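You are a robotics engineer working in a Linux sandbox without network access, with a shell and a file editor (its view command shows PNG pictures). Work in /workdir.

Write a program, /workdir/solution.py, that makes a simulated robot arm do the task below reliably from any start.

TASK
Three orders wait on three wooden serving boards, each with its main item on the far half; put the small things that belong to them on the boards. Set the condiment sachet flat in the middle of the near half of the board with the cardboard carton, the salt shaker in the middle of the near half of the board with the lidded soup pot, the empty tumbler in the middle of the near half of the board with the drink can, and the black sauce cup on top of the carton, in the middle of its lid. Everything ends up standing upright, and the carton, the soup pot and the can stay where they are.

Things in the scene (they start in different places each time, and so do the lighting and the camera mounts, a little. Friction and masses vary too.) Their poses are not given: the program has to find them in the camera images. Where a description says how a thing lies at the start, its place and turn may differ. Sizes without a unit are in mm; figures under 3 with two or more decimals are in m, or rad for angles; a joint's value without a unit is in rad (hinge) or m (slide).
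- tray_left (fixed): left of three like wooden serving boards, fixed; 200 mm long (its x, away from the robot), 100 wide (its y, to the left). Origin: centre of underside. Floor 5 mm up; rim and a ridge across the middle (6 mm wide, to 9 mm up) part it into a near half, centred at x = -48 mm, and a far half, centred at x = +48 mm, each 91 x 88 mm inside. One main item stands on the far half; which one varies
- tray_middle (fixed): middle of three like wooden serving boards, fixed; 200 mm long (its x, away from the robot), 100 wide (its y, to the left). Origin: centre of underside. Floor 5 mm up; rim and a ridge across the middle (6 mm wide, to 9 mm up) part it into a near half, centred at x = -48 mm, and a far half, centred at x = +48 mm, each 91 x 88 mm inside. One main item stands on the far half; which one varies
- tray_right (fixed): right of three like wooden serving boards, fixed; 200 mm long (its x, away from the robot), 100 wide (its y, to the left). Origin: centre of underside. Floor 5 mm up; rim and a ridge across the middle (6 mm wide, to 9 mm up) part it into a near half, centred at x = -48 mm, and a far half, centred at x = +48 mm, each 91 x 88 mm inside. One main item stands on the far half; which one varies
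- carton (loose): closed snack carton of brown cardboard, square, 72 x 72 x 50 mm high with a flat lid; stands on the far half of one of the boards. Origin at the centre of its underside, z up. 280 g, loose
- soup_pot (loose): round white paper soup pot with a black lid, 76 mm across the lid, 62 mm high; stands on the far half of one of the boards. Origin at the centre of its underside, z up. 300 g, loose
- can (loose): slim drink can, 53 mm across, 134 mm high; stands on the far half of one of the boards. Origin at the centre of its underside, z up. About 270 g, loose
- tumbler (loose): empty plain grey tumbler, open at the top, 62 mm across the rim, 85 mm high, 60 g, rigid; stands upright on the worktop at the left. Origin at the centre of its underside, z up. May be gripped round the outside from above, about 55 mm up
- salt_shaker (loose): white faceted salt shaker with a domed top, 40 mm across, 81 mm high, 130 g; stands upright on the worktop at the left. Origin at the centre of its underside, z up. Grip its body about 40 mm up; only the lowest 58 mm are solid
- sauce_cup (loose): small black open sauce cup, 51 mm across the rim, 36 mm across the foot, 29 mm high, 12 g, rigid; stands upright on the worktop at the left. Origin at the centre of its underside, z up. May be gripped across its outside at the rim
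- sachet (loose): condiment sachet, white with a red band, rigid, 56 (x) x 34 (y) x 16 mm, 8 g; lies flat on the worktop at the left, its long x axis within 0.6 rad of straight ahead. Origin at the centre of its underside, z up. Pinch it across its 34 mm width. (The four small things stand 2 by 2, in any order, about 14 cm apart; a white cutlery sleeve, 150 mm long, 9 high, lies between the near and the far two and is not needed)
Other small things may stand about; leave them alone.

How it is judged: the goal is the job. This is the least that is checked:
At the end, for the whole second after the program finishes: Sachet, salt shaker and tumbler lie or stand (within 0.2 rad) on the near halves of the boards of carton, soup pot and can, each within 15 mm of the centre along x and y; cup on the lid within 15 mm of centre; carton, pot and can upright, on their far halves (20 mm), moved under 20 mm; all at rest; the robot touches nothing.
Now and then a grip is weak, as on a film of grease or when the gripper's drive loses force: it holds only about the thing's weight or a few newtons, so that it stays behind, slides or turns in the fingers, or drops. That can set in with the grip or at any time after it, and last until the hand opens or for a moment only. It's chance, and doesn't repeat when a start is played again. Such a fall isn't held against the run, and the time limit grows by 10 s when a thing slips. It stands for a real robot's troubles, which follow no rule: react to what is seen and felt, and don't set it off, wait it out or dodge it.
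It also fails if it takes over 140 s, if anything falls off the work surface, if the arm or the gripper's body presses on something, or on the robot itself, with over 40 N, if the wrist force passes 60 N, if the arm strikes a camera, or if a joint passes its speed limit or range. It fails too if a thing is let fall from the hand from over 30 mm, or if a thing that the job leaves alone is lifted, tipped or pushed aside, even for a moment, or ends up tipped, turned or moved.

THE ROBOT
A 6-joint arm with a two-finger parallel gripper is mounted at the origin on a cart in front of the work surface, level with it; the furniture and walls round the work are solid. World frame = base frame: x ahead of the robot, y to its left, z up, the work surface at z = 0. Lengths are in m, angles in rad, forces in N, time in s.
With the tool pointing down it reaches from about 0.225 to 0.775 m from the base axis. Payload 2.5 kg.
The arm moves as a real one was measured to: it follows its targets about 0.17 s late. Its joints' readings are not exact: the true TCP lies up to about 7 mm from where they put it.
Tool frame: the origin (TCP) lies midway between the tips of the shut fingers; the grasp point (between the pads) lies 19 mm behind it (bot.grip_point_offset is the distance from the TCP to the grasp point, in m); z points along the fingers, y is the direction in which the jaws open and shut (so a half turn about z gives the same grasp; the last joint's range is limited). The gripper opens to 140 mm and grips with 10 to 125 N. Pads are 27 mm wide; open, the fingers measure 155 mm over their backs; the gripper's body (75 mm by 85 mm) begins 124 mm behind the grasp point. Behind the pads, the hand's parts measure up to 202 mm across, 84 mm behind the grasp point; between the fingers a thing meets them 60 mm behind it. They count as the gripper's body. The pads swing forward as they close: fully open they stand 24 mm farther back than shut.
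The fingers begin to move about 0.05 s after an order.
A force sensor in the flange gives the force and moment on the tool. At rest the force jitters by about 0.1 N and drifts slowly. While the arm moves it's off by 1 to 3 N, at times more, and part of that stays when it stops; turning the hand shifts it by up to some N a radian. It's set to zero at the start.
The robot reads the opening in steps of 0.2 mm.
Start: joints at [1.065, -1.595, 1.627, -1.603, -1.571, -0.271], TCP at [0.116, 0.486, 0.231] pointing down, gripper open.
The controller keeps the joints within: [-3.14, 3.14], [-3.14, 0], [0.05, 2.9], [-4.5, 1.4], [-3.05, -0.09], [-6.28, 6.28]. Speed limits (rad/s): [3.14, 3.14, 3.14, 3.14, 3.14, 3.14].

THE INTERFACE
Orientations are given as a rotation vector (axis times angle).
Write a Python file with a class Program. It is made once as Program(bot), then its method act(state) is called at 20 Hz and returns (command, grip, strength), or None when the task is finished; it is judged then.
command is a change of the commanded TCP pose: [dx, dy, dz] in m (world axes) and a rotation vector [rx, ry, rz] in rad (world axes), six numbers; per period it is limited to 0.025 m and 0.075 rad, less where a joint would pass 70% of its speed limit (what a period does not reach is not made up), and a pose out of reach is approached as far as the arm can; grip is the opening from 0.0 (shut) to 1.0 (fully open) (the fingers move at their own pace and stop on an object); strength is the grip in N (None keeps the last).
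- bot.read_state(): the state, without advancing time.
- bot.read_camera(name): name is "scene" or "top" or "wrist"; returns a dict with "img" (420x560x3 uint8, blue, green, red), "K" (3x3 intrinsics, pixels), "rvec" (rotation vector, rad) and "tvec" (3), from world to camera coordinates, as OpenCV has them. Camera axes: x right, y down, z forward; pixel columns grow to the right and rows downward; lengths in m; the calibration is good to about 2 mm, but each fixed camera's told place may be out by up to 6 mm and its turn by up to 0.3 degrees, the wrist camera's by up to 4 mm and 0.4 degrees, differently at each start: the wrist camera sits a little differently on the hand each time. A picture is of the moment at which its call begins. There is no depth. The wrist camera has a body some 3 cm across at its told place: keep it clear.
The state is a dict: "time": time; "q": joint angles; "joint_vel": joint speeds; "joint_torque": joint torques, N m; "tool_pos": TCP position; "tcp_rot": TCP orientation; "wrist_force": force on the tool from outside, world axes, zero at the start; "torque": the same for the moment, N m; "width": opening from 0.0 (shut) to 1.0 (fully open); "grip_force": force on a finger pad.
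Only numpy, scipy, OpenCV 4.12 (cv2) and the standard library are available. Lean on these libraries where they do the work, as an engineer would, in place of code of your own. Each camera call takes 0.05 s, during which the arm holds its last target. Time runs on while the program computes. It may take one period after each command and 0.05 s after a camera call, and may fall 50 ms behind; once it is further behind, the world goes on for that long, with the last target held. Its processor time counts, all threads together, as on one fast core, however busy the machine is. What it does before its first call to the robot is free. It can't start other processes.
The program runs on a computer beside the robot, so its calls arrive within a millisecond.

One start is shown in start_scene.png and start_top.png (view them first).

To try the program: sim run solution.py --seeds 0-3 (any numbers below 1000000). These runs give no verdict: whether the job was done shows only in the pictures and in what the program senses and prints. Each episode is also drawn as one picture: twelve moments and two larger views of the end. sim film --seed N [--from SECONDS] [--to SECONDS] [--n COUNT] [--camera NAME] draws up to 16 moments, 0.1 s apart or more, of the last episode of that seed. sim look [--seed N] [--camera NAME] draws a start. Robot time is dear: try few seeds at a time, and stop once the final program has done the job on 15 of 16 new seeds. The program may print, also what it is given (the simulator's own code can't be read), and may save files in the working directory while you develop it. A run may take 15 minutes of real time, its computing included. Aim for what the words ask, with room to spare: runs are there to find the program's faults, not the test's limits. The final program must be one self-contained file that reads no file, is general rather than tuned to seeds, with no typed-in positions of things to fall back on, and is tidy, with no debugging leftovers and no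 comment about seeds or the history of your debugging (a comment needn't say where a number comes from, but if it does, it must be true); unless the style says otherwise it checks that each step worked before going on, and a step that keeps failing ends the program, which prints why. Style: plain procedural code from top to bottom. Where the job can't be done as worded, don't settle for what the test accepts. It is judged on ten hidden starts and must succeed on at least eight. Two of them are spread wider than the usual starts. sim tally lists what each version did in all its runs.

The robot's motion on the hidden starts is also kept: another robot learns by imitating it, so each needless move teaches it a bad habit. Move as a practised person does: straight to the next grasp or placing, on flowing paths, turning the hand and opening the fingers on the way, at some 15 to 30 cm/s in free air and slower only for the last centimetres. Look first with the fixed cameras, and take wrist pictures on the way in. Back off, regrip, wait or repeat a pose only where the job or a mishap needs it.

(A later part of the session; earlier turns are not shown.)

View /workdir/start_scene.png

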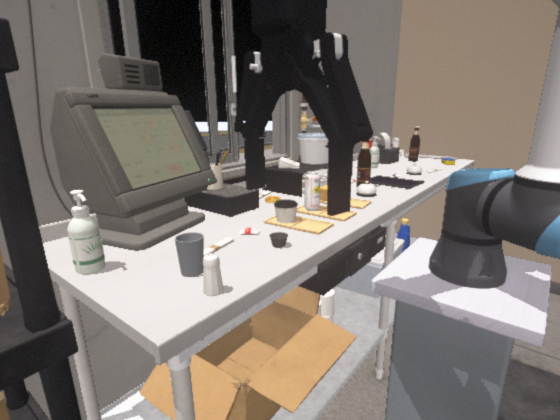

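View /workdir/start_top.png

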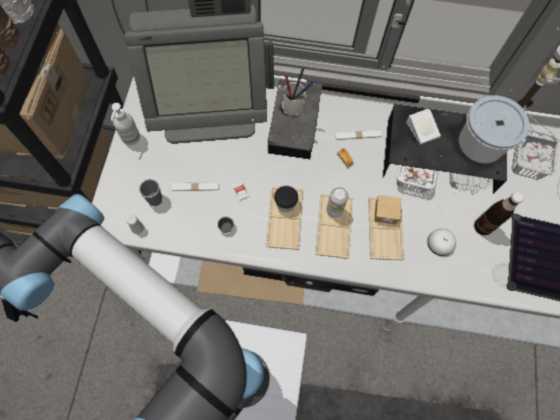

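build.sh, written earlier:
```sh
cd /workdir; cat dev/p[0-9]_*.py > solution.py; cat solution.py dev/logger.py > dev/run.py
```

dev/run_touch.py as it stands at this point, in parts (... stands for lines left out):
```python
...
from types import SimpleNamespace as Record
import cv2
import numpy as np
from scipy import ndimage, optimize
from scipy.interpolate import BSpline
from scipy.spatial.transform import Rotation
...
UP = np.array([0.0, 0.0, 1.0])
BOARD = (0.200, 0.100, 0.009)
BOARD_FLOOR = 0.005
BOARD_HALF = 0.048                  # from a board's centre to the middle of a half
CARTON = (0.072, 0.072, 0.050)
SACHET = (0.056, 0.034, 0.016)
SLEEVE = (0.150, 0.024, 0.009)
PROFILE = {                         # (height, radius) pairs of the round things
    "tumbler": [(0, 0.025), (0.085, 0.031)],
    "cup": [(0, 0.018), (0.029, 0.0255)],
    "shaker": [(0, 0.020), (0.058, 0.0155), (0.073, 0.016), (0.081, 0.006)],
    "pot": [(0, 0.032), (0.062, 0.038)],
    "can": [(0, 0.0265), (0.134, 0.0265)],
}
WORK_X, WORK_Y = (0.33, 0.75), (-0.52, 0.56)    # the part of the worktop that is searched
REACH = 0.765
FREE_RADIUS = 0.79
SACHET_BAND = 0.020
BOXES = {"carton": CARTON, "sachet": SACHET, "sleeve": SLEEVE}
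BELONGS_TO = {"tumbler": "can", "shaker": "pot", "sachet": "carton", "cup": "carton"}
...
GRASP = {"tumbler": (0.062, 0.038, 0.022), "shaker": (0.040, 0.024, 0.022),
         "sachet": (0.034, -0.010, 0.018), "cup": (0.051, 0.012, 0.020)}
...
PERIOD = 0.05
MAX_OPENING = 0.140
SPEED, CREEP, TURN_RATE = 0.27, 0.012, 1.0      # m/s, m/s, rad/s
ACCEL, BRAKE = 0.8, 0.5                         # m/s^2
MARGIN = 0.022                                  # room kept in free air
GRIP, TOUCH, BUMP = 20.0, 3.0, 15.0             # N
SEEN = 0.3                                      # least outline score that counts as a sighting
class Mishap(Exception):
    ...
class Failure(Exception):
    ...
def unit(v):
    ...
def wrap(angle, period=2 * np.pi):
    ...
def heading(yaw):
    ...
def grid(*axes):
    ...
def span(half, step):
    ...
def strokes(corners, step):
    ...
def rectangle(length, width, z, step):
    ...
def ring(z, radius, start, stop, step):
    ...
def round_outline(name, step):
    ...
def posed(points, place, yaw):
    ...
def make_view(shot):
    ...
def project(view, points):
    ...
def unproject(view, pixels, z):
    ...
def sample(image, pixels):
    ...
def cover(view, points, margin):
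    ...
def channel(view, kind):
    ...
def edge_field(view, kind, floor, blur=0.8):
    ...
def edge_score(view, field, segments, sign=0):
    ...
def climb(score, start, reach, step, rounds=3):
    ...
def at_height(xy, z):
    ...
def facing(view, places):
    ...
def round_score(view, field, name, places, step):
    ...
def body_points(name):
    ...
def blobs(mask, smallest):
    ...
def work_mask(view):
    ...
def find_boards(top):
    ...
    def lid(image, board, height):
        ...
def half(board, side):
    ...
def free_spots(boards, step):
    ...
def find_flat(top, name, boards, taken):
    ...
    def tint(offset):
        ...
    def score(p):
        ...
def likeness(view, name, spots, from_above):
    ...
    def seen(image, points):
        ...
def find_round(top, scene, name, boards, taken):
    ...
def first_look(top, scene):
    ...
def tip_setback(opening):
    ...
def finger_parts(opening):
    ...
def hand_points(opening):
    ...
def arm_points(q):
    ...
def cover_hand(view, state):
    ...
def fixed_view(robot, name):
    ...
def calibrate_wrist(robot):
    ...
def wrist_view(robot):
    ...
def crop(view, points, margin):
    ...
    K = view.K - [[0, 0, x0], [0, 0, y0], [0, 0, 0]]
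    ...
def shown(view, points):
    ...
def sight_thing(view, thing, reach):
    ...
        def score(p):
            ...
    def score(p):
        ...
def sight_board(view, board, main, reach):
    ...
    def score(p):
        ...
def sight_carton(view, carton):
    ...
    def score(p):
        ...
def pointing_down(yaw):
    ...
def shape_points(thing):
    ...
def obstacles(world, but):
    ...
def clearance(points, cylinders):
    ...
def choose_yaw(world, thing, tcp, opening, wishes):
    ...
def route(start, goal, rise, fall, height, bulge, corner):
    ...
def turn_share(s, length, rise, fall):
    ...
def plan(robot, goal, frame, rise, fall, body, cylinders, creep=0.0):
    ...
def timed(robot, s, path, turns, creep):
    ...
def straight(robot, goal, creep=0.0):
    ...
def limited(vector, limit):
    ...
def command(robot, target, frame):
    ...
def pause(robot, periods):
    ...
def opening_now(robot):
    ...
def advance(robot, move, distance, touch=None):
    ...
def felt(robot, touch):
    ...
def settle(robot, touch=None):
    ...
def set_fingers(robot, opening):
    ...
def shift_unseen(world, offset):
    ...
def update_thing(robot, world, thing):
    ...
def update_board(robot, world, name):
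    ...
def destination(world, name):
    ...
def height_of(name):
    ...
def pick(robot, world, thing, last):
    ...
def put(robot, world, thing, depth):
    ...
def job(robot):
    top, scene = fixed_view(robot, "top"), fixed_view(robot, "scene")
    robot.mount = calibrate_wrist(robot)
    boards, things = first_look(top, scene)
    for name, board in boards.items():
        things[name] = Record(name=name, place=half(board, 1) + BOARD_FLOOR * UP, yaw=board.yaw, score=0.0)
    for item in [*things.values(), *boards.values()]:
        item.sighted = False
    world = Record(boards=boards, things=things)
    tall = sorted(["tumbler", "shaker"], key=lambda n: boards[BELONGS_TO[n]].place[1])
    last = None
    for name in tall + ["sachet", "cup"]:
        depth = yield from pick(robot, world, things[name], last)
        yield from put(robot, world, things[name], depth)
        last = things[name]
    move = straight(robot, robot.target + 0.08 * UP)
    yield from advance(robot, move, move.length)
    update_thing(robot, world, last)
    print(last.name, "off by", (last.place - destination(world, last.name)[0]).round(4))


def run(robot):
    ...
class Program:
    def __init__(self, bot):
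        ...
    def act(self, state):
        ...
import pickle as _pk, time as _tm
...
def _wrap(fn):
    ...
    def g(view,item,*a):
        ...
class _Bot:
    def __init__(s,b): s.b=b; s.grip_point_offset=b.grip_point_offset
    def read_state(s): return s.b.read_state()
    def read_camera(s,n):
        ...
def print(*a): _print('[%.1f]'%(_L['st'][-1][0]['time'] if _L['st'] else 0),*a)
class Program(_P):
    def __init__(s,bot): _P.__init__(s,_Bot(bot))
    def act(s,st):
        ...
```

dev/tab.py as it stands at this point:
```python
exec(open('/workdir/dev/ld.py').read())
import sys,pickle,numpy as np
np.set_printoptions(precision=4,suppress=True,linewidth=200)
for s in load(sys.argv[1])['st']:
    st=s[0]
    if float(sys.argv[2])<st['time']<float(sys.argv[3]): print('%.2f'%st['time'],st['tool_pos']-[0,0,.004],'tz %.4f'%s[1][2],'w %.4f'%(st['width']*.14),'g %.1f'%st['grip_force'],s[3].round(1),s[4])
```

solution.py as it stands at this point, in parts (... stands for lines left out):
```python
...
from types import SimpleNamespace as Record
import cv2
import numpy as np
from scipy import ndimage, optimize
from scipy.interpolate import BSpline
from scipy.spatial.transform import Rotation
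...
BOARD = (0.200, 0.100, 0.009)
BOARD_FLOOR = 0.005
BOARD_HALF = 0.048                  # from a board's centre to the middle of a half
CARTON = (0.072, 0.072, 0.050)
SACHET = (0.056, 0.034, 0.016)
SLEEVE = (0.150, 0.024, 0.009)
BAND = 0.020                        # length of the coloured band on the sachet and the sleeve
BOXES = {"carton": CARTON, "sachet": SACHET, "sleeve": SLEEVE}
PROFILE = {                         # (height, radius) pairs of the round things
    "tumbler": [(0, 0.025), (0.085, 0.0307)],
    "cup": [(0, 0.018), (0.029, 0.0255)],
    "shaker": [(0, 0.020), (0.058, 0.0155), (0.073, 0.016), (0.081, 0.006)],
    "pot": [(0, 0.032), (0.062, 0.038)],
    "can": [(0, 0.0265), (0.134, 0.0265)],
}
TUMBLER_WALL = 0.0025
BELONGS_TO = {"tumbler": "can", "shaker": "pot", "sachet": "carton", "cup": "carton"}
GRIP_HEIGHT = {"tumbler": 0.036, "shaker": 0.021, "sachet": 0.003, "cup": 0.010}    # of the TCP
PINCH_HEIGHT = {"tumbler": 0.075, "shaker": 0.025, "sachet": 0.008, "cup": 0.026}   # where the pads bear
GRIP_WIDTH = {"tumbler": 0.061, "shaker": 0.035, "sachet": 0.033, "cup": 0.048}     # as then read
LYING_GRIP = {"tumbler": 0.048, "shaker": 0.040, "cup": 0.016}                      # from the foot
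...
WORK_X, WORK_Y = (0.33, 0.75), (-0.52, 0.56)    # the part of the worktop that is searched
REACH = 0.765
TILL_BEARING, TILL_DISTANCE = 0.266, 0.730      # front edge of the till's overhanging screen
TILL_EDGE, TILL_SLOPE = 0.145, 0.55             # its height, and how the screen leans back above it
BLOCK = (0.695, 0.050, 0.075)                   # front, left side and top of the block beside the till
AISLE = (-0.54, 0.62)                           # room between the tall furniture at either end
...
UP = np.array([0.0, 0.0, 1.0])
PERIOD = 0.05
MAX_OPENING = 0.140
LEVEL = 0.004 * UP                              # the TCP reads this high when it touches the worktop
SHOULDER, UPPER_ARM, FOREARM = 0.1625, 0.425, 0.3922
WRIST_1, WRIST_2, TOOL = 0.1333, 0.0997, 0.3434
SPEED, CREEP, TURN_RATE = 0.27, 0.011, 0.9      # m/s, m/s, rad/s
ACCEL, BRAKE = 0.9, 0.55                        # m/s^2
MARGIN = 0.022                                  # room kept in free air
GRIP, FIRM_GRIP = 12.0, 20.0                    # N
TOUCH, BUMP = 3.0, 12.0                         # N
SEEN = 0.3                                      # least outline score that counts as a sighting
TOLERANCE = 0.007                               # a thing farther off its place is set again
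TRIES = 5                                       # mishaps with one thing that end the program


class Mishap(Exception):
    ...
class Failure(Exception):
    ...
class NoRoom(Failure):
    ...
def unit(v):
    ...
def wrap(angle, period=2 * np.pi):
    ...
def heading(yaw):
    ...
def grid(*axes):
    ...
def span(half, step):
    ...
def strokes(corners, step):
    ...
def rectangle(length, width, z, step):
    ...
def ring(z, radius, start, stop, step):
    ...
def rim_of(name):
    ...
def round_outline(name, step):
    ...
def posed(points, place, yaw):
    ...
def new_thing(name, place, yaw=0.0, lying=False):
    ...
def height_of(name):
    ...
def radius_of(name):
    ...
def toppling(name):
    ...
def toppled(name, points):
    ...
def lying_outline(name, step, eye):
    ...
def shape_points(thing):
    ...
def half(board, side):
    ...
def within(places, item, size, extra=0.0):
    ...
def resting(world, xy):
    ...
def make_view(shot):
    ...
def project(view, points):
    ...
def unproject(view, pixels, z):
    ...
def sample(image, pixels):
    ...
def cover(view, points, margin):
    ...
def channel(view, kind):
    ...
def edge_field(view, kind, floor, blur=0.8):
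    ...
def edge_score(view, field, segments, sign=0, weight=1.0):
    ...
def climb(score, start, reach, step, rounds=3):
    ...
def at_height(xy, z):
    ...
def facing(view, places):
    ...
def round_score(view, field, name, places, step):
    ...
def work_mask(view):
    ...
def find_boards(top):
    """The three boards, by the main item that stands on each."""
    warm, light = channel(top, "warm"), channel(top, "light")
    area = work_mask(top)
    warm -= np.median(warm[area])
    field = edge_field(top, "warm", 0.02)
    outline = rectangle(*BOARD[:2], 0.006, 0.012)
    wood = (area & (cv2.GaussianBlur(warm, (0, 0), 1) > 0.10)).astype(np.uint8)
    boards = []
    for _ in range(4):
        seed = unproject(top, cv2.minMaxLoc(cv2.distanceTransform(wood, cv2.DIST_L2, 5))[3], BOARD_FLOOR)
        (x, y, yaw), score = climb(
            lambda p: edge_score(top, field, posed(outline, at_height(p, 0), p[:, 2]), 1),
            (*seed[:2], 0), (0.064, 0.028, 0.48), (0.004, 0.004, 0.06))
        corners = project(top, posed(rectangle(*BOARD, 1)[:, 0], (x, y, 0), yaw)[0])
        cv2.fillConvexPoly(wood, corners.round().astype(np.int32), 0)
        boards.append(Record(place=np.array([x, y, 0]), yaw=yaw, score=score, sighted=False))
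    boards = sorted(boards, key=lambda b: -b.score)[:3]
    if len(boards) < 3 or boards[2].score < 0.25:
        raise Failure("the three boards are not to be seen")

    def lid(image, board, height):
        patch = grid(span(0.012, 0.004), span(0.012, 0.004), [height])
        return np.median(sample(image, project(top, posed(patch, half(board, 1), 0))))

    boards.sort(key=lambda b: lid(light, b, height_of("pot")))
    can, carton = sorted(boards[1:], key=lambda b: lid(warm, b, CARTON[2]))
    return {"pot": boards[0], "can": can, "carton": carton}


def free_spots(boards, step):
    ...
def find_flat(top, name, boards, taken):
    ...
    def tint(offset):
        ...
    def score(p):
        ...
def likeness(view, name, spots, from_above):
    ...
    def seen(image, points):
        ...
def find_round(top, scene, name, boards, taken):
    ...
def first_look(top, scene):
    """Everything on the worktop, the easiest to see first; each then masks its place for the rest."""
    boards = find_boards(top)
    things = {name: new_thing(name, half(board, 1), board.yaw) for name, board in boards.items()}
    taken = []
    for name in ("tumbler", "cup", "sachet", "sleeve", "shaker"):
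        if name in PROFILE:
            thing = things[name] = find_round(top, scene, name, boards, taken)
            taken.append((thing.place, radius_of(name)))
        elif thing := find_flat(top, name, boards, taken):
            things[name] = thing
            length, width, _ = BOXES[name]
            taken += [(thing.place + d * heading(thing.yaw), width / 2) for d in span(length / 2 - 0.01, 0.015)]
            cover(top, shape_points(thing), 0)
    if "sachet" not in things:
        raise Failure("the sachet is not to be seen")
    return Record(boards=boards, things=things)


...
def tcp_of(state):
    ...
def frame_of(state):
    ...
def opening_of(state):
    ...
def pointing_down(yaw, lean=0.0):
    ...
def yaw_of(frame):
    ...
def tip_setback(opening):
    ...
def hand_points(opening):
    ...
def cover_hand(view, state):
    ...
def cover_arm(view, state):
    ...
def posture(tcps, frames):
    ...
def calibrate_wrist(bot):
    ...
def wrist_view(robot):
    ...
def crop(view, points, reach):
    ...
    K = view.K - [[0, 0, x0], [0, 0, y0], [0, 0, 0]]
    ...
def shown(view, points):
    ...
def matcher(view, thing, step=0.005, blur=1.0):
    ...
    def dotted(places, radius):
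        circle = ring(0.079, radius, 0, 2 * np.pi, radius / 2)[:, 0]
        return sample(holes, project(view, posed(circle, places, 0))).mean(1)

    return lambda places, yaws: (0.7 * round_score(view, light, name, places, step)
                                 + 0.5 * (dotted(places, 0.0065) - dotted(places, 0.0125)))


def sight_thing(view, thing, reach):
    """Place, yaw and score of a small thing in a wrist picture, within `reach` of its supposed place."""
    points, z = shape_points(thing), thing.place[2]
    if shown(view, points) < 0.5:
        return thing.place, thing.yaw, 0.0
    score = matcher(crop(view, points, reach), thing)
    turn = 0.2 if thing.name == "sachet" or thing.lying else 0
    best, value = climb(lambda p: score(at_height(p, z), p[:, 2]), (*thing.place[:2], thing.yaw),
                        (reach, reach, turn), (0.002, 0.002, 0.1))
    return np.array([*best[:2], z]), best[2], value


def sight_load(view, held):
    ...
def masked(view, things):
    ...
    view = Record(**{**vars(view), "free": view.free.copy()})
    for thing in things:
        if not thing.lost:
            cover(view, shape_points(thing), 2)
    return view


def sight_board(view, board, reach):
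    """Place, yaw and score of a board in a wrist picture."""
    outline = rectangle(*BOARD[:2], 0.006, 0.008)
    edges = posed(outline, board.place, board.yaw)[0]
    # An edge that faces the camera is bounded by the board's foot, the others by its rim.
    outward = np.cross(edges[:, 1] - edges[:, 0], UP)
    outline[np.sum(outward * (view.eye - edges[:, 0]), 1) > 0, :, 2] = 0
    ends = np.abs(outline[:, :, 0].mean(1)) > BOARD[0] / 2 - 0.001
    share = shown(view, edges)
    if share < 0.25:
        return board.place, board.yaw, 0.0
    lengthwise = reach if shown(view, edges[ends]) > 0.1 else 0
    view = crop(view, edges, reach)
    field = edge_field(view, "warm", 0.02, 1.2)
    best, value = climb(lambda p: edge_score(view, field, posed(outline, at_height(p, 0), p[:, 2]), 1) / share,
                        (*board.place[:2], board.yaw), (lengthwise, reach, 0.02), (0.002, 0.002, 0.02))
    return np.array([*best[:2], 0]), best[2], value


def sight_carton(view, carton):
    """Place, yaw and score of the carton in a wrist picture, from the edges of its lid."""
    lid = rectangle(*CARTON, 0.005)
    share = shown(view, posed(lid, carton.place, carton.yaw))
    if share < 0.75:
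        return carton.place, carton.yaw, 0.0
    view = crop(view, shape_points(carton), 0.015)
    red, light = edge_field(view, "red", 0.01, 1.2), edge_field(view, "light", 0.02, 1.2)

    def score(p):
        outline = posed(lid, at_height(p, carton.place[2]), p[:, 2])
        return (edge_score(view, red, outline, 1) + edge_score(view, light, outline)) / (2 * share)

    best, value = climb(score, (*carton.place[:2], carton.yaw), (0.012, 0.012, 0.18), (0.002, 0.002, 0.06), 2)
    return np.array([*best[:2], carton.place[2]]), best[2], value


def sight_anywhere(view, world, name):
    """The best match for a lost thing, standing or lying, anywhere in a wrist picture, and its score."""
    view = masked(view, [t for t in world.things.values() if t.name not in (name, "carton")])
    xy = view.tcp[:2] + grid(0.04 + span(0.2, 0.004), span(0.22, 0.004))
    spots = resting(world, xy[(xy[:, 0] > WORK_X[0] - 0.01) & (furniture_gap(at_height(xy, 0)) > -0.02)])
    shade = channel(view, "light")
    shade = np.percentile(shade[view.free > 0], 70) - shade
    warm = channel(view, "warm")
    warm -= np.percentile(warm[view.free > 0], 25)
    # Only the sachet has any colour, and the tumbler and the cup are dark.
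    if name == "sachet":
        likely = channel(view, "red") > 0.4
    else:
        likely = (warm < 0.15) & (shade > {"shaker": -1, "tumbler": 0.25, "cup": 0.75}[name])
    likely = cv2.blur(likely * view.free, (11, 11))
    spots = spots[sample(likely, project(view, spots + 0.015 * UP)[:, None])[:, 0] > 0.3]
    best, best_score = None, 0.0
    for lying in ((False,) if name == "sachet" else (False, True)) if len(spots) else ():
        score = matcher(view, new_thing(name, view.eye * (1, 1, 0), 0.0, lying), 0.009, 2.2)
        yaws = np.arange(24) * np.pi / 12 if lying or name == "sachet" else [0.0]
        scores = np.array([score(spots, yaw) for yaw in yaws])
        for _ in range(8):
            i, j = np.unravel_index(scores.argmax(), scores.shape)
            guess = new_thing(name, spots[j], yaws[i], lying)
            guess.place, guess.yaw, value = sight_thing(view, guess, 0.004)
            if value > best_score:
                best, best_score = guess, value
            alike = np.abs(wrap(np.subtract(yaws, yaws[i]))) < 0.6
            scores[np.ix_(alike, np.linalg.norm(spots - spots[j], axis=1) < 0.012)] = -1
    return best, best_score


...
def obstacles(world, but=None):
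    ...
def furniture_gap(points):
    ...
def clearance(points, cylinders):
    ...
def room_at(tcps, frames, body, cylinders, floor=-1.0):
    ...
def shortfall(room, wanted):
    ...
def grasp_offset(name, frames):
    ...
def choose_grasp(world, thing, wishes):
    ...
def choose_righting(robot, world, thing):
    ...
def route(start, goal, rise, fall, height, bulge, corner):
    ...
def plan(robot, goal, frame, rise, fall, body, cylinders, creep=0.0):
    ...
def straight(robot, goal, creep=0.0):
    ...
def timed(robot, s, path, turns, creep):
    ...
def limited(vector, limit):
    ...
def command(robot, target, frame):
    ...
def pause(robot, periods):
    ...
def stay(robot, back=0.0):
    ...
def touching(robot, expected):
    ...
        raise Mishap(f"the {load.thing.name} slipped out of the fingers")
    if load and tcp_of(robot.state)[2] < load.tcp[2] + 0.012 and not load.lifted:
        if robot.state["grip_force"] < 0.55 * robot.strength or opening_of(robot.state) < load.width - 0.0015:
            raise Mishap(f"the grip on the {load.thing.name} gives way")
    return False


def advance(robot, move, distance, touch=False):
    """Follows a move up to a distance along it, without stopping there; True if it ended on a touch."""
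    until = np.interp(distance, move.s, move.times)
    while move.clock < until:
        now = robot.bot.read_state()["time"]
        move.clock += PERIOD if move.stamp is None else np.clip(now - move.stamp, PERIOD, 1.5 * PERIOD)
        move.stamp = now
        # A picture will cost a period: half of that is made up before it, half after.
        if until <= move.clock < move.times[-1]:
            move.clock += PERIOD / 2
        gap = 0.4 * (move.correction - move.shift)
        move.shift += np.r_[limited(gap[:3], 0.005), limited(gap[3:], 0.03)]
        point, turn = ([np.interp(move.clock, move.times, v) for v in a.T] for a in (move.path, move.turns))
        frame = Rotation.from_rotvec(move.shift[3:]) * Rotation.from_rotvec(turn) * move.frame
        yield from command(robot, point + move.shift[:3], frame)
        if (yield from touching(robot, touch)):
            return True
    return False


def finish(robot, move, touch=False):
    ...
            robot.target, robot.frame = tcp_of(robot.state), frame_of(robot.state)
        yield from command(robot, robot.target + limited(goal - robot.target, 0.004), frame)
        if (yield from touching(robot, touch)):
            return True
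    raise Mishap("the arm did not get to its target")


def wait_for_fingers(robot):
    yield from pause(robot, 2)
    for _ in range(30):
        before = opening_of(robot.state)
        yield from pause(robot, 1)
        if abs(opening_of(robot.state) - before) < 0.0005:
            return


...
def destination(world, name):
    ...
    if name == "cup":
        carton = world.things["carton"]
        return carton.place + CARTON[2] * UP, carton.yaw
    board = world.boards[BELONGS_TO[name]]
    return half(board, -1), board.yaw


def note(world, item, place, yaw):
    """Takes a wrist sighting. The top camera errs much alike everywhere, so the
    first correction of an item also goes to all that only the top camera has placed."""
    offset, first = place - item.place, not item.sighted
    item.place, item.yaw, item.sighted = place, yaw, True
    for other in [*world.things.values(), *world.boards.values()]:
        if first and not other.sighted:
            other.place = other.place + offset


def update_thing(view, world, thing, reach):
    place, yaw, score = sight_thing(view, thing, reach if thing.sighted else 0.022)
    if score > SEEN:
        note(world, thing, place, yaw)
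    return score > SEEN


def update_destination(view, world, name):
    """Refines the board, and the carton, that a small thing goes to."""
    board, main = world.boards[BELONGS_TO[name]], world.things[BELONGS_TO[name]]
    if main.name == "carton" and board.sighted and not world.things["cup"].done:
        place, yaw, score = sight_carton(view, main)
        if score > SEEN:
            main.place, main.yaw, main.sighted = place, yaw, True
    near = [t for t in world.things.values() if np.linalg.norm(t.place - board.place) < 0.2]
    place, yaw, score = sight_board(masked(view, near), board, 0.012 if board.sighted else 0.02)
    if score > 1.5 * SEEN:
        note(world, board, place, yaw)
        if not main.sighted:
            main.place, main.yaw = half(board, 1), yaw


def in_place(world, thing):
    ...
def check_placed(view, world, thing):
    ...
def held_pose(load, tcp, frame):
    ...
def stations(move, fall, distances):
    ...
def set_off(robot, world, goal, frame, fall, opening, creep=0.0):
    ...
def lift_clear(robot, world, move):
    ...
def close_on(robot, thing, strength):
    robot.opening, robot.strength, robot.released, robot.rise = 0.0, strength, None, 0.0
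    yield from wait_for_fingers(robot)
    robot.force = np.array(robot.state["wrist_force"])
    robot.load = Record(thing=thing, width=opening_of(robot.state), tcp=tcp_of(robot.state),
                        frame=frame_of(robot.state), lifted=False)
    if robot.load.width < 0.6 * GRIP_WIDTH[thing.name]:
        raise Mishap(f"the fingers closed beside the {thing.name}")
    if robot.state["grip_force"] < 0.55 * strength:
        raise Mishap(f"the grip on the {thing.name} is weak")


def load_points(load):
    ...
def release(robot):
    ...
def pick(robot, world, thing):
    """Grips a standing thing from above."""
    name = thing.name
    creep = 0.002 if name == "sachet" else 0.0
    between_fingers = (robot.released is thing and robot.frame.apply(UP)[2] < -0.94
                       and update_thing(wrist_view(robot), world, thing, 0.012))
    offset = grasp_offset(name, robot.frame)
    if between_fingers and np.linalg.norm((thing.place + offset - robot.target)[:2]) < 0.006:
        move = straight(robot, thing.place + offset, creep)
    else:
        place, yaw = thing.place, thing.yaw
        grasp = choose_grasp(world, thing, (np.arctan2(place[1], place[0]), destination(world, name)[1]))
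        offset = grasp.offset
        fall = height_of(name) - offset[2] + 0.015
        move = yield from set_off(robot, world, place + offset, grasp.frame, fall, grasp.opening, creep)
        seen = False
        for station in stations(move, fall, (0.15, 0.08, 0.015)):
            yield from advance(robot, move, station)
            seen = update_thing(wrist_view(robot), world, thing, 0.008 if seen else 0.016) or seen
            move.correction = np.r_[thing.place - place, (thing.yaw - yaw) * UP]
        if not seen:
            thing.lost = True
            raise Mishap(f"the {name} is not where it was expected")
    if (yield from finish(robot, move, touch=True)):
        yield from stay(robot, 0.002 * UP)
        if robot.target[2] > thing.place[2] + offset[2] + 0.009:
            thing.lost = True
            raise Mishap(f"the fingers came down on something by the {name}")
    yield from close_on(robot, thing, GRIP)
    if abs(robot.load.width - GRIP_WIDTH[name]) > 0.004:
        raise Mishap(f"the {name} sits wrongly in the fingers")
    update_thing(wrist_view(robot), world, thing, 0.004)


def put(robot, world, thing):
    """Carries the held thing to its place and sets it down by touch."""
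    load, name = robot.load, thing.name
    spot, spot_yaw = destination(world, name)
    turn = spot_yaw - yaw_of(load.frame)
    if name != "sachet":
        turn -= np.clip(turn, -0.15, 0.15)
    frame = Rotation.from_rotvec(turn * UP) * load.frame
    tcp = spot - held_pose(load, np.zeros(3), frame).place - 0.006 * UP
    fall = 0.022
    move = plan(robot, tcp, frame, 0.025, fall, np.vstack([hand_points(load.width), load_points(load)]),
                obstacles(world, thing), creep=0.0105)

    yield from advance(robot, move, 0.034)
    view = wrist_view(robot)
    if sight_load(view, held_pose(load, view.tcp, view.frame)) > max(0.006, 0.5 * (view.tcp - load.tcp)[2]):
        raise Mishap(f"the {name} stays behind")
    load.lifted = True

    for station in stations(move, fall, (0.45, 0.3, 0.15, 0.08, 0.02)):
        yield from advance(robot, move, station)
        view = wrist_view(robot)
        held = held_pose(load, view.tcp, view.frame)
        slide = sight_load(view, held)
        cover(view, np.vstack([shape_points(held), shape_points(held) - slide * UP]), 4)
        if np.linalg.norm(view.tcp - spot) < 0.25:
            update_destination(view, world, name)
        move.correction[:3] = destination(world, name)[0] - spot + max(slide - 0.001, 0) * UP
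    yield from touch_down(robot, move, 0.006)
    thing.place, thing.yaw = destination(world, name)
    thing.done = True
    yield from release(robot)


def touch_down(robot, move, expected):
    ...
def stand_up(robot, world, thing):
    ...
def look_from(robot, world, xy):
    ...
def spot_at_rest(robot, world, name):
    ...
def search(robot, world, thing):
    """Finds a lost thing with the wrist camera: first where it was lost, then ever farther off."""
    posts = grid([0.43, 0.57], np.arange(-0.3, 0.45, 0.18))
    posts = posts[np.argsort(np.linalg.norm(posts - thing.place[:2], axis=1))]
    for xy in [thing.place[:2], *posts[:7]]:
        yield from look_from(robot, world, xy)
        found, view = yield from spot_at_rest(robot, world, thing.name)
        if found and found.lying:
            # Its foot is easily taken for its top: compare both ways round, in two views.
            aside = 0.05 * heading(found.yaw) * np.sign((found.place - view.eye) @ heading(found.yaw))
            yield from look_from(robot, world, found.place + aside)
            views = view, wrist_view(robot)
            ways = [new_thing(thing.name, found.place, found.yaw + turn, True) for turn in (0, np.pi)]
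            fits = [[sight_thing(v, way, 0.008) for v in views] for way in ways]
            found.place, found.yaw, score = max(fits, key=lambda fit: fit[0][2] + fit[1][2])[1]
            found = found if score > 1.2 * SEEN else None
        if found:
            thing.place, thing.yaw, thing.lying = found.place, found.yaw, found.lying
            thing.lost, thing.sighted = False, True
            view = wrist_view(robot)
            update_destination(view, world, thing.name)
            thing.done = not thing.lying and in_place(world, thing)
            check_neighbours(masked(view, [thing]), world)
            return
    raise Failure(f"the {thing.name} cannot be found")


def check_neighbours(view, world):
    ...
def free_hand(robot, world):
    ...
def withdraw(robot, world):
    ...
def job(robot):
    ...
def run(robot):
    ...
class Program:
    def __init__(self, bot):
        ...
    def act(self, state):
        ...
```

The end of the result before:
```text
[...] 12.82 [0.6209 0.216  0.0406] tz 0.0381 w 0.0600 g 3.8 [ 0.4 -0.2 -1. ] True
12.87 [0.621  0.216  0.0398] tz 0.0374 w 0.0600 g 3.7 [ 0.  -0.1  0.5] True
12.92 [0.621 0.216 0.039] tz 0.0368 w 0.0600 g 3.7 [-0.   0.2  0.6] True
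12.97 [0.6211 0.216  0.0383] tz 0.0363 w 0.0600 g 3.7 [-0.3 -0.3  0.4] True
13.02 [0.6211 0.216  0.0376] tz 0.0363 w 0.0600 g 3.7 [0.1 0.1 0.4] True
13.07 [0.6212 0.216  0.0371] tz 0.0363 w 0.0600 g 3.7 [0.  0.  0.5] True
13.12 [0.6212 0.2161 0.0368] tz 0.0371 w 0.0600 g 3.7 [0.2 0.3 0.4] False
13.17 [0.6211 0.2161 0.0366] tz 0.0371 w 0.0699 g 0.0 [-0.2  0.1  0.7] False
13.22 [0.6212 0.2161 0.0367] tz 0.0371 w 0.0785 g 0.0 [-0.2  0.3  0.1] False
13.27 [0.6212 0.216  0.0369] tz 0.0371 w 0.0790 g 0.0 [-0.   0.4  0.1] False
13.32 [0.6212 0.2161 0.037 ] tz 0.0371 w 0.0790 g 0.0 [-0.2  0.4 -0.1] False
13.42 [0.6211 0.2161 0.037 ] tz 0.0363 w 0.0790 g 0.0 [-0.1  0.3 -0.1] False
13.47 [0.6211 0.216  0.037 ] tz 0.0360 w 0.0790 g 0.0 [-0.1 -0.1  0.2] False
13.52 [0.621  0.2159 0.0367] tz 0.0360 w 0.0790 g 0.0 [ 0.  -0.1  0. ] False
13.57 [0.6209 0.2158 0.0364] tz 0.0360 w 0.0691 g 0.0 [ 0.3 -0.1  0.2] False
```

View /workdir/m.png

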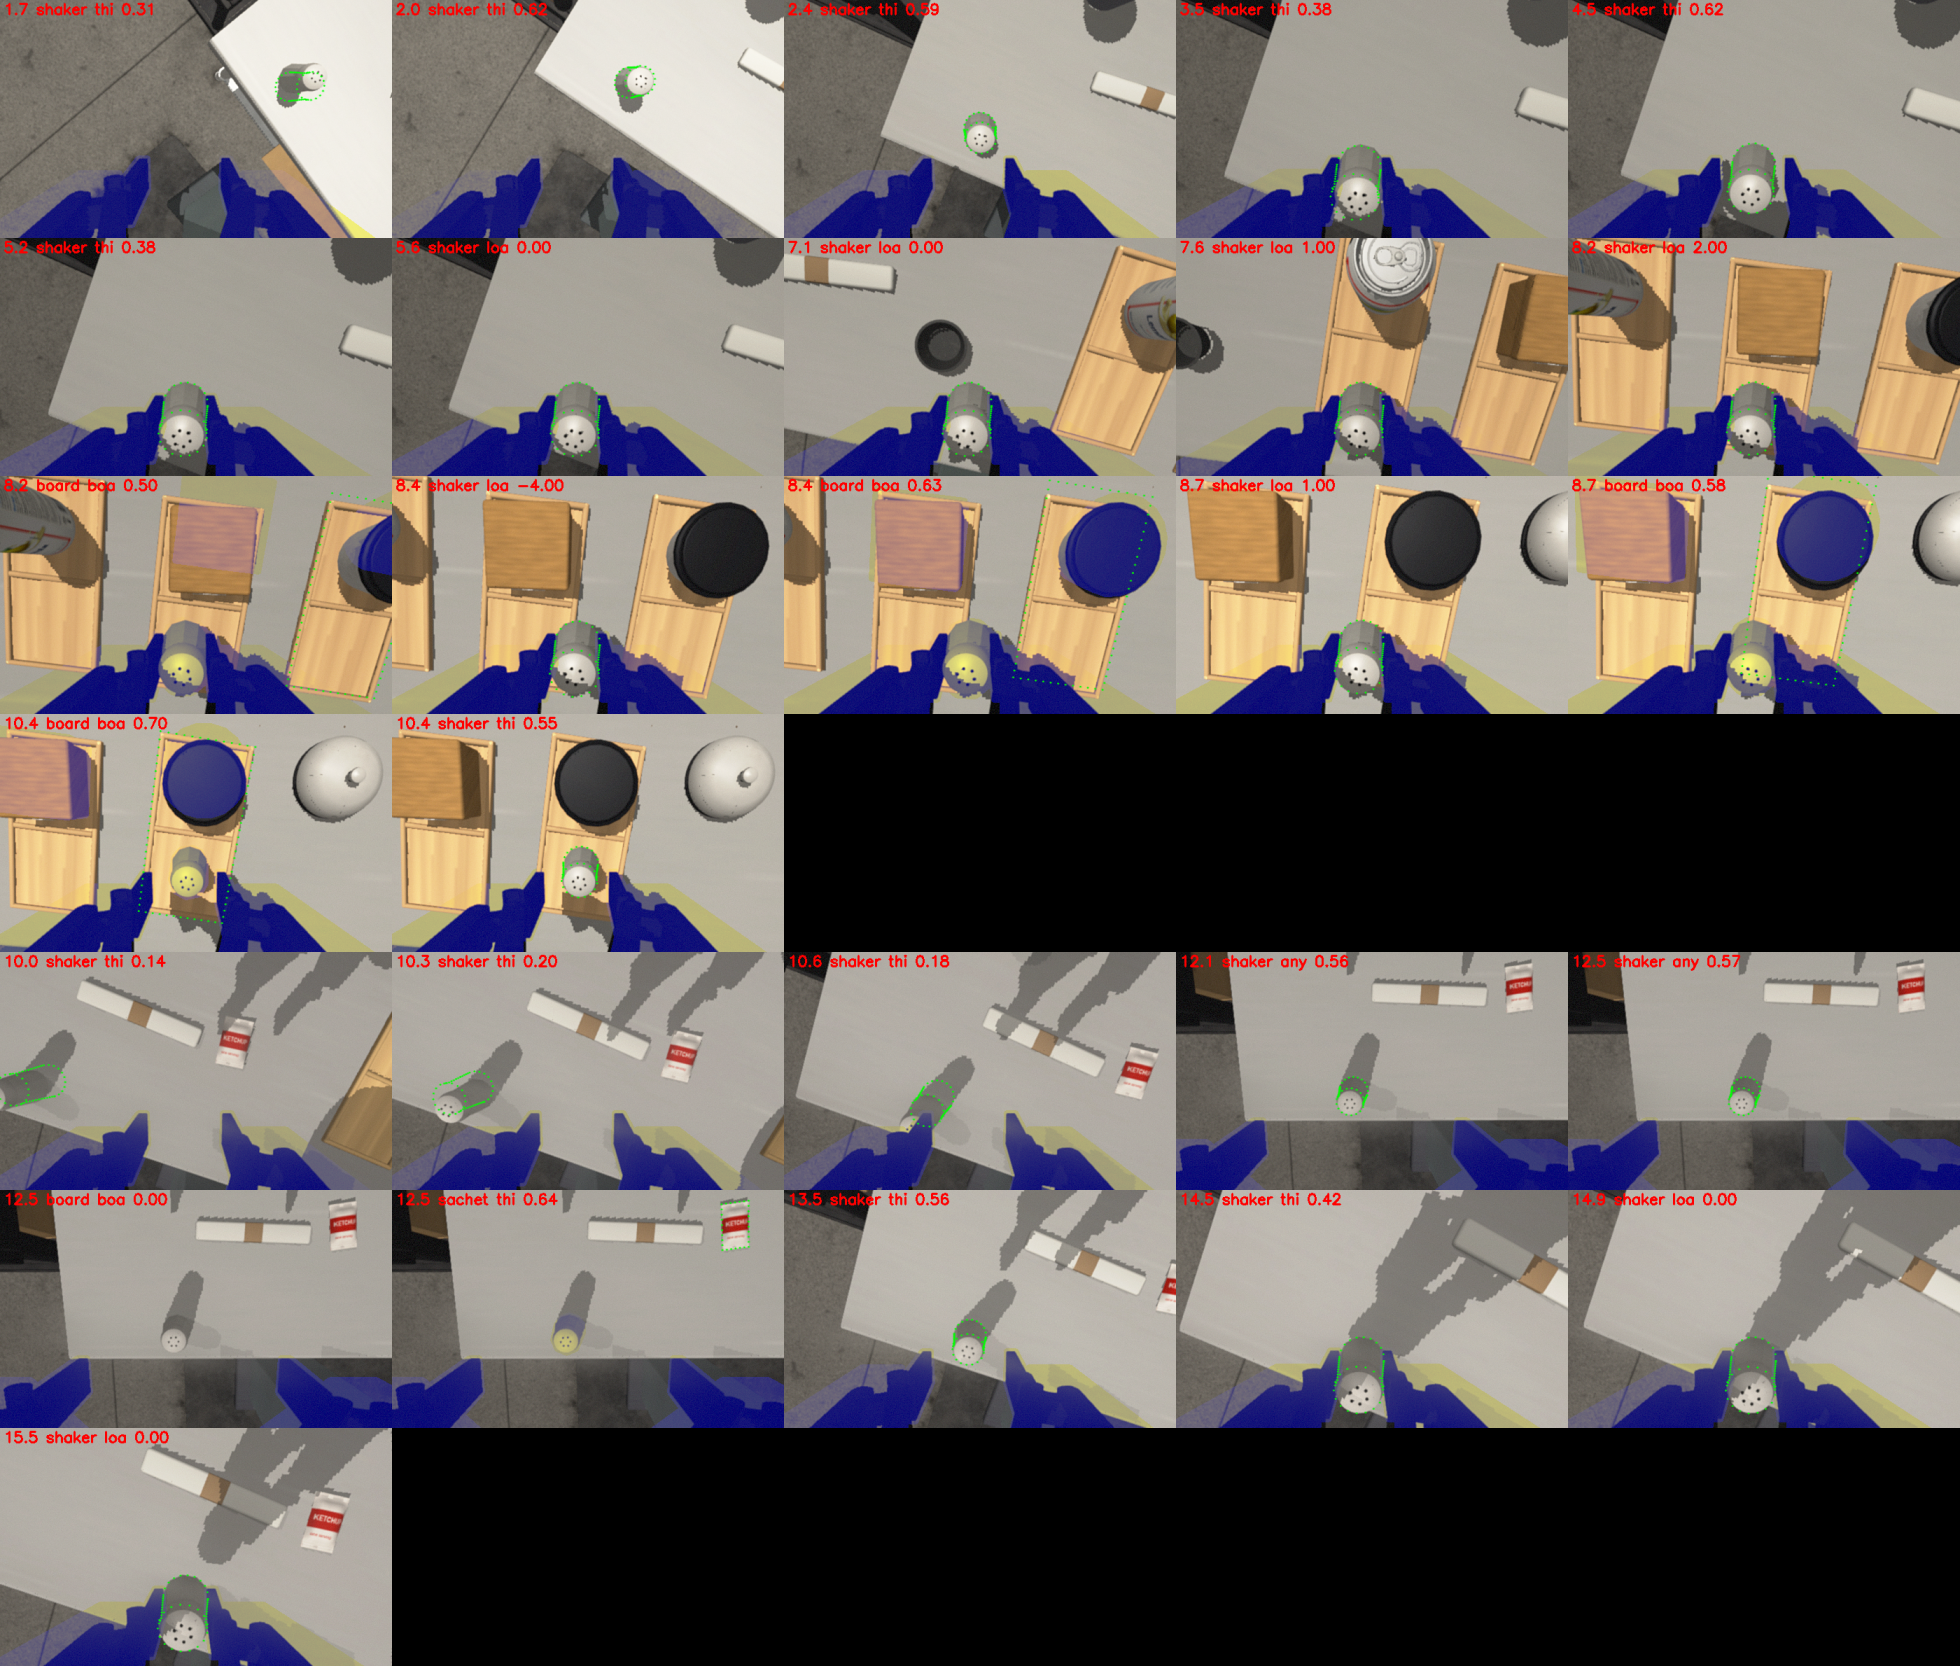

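```bash
cd /workdir; python3 - <<'E'
exec(open('/workdir/dev/ed.py').read())
sub(P1,'''    wood = (area & (cv2.GaussianBlur(warm, (0, 0), 1) > 0.10)).astype(np.uint8)
''','''    wood = (area & (cv2.GaussianBlur(warm, (0, 0), 1) > 0.5 * np.percentile(warm[area], 94))).astype(np.uint8)
''')
sub(P1,'''    return Record(boards=boards, things=things)''','''    for item in [*things.values(), *boards.values()]:
        item.first_place = item.place
    return Record(boards=boards, things=things)''')
between(P2,"def sight_board","def sight_carton",'''def sight_board(view, board):
    """Place, yaw and score of a board in a wrist picture."""
    outline = rectangle(*BOARD[:2], 0.006, 0.008)
    edges = posed(outline, board.place, board.yaw)[0]
    # An edge that faces the camera is bounded by the board's foot, the others by its rim.
    outward = np.cross(edges[:, 1] - edges[:, 0], UP)
    outline[np.sum(outward * (view.eye - edges[:, 0]), 1) > 0, :, 2] = 0
    share = shown(view, edges)
    if share < 0.25:
        return board.place, board.yaw, 0.0
    view = crop(view, edges, 0.024)
    field = edge_field(view, "warm", 0.02, 1.2)

    def score(p, segments=outline):
        return edge_score(view, field, posed(segments, at_height(p, 0), p[:, 2]), 1)

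    best, value = climb(score, (*board.place[:2], board.yaw), (0.024, 0.024, 0.02), (0.002, 0.002, 0.02))
    place, along = np.array([*best[:2], 0]), heading(best[2])
    ends = outline[np.abs(outline[:, :, 0].mean(1)) > BOARD[0] / 2 - 0.001]
    if score(best[None], ends)[0] < 0.09:       # only its sides are seen: that says nothing lengthwise
        place -= ((place - board.place) @ along) * along
    return place, best[2], value / share


''')
sub(P4,"sight_board(masked(view, near), board, 0.012 if board.sighted else 0.02)","sight_board(masked(view, near), board)")
between(P4,"def note(","def update_destination",'''def note(world, item, place, yaw):
    """Takes a wrist sighting. The top camera errs much alike everywhere, so the
    correction also goes to all that only the top camera has placed."""
    item.place, item.yaw, item.sighted = place, yaw, True
    # The first place of the shaker, white on white, is too unsure to correct others by.
    if item.first_place is not None and item is not world.things["shaker"]:
        for other in [*world.things.values(), *world.boards.values()]:
            if not other.sighted and other.first_place is not None:
                other.place = other.first_place + limited(place - item.first_place, 0.018)


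def update_thing(view, world, thing, reach):
    """Refines a small thing's pose; True if it was seen. A first sighting is sought widely and must be clear."""
    if not thing.sighted:
        reach = 0.044 if thing.name == "shaker" else 0.024
    place, yaw, score = sight_thing(view, thing, reach)
    if score < (SEEN if thing.sighted else 1.3 * SEEN):
        return False
    note(world, thing, place, yaw)
    return True


''')
sub(P4,"            main.place, main.yaw = half(board, 1), yaw\n","            main.place, main.yaw, main.first_place = half(board, 1), yaw, None\n")
sub(P4,'''robot.released, robot.rise = 0.0, strength, None, 0.0
''','''robot.released, robot.rise = 0.0, strength, None, 0.0
    thing.first_place = None
''')
sub(P4,"thing.lost, thing.sighted = False, True","thing.lost, thing.sighted, thing.first_place = False, True, None")
sub(P4,'''    update_thing(wrist_view(robot), world, thing, 0.004)
''','''    if name != "sachet":
        update_thing(wrist_view(robot), world, thing, 0.002)
''')
between(P3,"def advance","def wait_for_fingers",'''def follow(robot, move):
    """One period of a move, with its target eased over to the latest correction."""
    gap = 0.4 * (move.correction - move.shift)
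    move.shift += np.r_[limited(gap[:3], 0.005), limited(gap[3:], 0.03)]
    point, turn = ([np.interp(move.clock, move.times, v) for v in a.T] for a in (move.path, move.turns))
    frame = Rotation.from_rotvec(move.shift[3:]) * Rotation.from_rotvec(turn) * move.frame
    yield from command(robot, point + move.shift[:3], frame)


def advance(robot, move, distance, touch=False):
    """Follows a move up to a distance along it, without stopping there; True if it ended on a touch."""
    until = np.interp(distance, move.s, move.times)
    while move.clock < until:
        now = robot.bot.read_state()["time"]
        move.clock += PERIOD if move.stamp is None else np.clip(now - move.stamp, PERIOD, 1.5 * PERIOD)
        move.stamp = now
        # A picture will cost a period: half of that is made up before it, half after.
        if until <= move.clock < move.times[-1]:
            move.clock += PERIOD / 2
        yield from follow(robot, move)
        if (yield from touching(robot, touch)):
            return True
    return False


def finish(robot, move, touch=False):
    """Runs a move to its end and lets the arm catch up; True if it ended on a touch."""
    while np.linalg.norm((move.correction - move.shift)[:2]) > 0.008:   # get over the spot before going down
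        yield from follow(robot, move)
    if (yield from advance(robot, move, move.length, touch)):
        return True
    goal, frame = move.path[-1] + move.correction[:3], robot.frame
    for period in range(30):
        if np.linalg.norm(tcp_of(robot.state) - goal) < 0.0012:
            return False
        if period % 10 == 9:        # the controller has cut a step short: go on from where the arm is
            robot.target, robot.frame = tcp_of(robot.state), frame_of(robot.state)
        yield from command(robot, robot.target + limited(goal - robot.target, 0.004), frame)
        if (yield from touching(robot, touch)):
            return True
    raise Mishap("the arm did not get to its target")


''')
sub(P1,"TOUCH, BUMP = 3.0, 12.0","TOUCH, BUMP = 3.2, 12.0")
E
sh dev/build.sh; cat > dev/t_truth.py <<'E'
# first-look error against the wrist sighting, from the logged runs
exec(open('/workdir/dev/ld.py').read());exec(open('/workdir/solution.py').read())
import os
np.set_printoptions(precision=1,suppress=True,linewidth=200)
if not os.path.exists('data/truth.pkl'): T={}
else: T=pickle.load(open('data/truth.pkl','rb'))
for f in glob.glob('data/run_*.pkl')+glob.glob('data/old/run_[89]*.pkl'):
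    k=os.path.basename(f)
    if k in T: continue
    L=load(f);S={n:(c,st) for n,c,st in L['shots'][:2]};tr={}
    for fn,v,it,a,r,t,cpu in L['sight']:
        if fn=='sight_thing' and r[2]>.45 and it.name not in tr: tr[it.name]=r[0]
    T[k]=(S,tr)
pickle.dump(T,open('data/truth.pkl','wb'))
for k,(S,tr) in sorted(T.items()):
    top,scene=make_view(S['top'][0]),make_view(S['scene'][0]);cover_arm(top,S['top'][1]);cover_hand(scene,S['top'][1]);w=first_look(top,scene)
    print(k,*[f'{n} {1000*(tr[n]-w.things[n].place)[:2]}' for n in BELONGS_TO if n in tr])
E
python3 dev/t_truth.py; python3 - <<'E'
exec(open('/workdir/dev/ld.py').read());exec(open('/workdir/solution.py').read())
np.set_printoptions(precision=1,suppress=True,linewidth=200)
import time
for f in sorted(glob.glob('data/run_*.pkl')):
    L=load(f);B=L['world'].boards;o=[]
    for fn,v,it,a,r,t,cpu in L['sight']:
        if fn=='sight_board':
            b=min(B.values(),key=lambda b:np.linalg.norm(b.place-it.place));it.place=b.place+[.012,-.012,0];c=time.process_time();r=sight_board(v,it);c=time.process_time()-c
            o.append('%s%s'%((1000*(r[0]-b.place)[:2]).round().astype(int),'' if r[2]>.45 else 'x'))
    print(*o,round(c,3))
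E
python3 -c "
import pickle,cv2,numpy as np
T=pickle.load(open('/workdir/data/truth.pkl','rb'))
cv2.imwrite('/workdir/m.png',np.vstack([np.hstack([cv2.resize(T[k][0][n][0]['img'][150:310,80:280],None,fx=4,fy=4,interpolation=2) for n in ('top','scene')]) for k in ('run_9071032750.pkl','run_9148838955.pkl')]))"
```

View /workdir/m.png

```text
run_8134302121.pkl tumbler [3.8 6.5] shaker [-5.4  2.5] sachet [-3.6  2.2] cup [-1.2  4.4]
run_8158721216.pkl tumbler [ 1.5 -0.2] shaker [ 7.2 -3. ] sachet [0.3 3.7] cup [5.2 3.1]
run_8160585649.pkl tumbler [ 2.9 -4.7] shaker [ 4.5 -3.8] sachet [  31.  -496.1] cup [ 2.4 -4. ]
run_8168155220.pkl tumbler [6.9 4.4] shaker [ 4.2 -0.1] sachet [   0.4 -730.9] cup [5.1 6.2]
run_8341129902.pkl tumbler [2.2 9.8] shaker [1.5 8.1] sachet [13.   4.9]
run_8349475611.pkl tumbler [9.  7.3] shaker [10.9  3.8] sachet [23.  14.6] cup [13.4  8.4]
run_8726634747.pkl tumbler [5.4 5.6] shaker [5.7 2.7] sachet [4.9 5.7] cup [10.2  6.4]
run_8736286010.pkl tumbler [2.  7.5] shaker [-1.2  5.5] sachet [-3.5  8.8] cup [1.6 6.7]
run_8762320161.pkl tumbler [-1.4  8. ] shaker [0.5 4. ] sachet [-3.   3.6] cup [1.  7.1]
run_8772071366.pkl tumbler [9.2 3.2] shaker [ 7.8 -1.2] sachet [6.7 4. ] cup [10.3 -1.7]
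run_9052311476.pkl tumbler [3.7 6.3] shaker [-2.3 -0.6] sachet [-0.6  3.4] cup [2.2 0.7]
run_9071032750.pkl tumbler [-6.7 -4.8] shaker [ 32.1 -10.6] sachet [-7.8 -8.4] cup [-4.1 -5.2]
run_9077024156.pkl tumbler [  3.1 -11.6] shaker [ 0.3 -8.3] sachet [  1.9 -13.6] cup [ 2.2 -7.9]
run_9090869484.pkl tumbler [ 8.  14.2] shaker [ -79.9 -247.1] sachet [7.  5.8] cup [ 8.1 18. ]
run_9112068091.pkl tumbler [11.7  0.6] shaker [10.9  1.9] sachet [11.7  1.1] cup [15.   1.3]
run_9148651561.pkl tumbler [4.1 5. ] shaker [4.8 8.7] sachet [0.8 8.2] cup [ 5.1 12.1]
run_9148838955.pkl tumbler [ 8.  10.8] shaker [-21.2  18.6] sachet [4.6 8.5] cup [4.5 8.6]
run_9161643835.pkl tumbler [-3.1 -5.2] shaker [-5.6 -3.1] sachet [-3.8 -5.2] cup [-0.5 -6.8]
[ 2 -1] [1 0] [0 0] [0 0] [2 1] [1 1] [0 1] [0 0] [1 0] [0 0] [0 0] [0 0] [1 0] [ 1 -2] [0 0] [0 0] 0.018
[ 2 -1] [2 0] [0 0] [0 0] [0 0] [0 0] [1 0] [0 0] [0 0] [0 0] [0 0] [0 0] [0 0] [0 0] [2 0] [1 0] [0 0] [0 0] 0.017
[1 0] [1 0] [0 0] [0 0] [0 0] [0 0] [0 0] [0 0] [0 0] [0 0] [11  1] [0 0] [1 0] [1 0] [0 0] [0 0] 0.017
[ 0 -5] [ 0 -7] [ 0 -2] [0 0] [-1 -4] [ 0 -4] [13 -5] [0 0] [ 0 -6] [12 -8] [13 -2]x [-1  0] [ 12 -12]x [ 1 -6] [ 1 -1] [0 0] 0.018
[1 0] [0 0] [13 -1] [0 0] [1 0] [1 0] [0 0] [0 0] [0 1] [0 1] [13 -1] [0 0] [1 0] [0 0] [0 0] [0 0] 0.017
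[2 0] [1 0] [11  1] [0 0] [1 2] [0 1] [0 0] [0 0] [1 0] [12  1] [0 0] [0 0] [1 1] [0 0] [0 0] [0 0] 0.018
[2 0] [1 0] [0 0] [0 0] [ 12 -12]x [0 1] [0 0] [13  0] [0 0] [1 0] [0 0] [0 0] [-1  0] [ 1 -1] [0 0] [0 0] [0 0] 0.018
[ 1 -1] [ 1 -1] [ 0 -1] [0 0] [-1 -1] [-1  0] [ 0 -1] [0 0] [-1 -1] [ 0 -1] [0 0] [0 0] [ 3 -1] [ 2 -1] [ 1 -1] [0 0] 0.017
```

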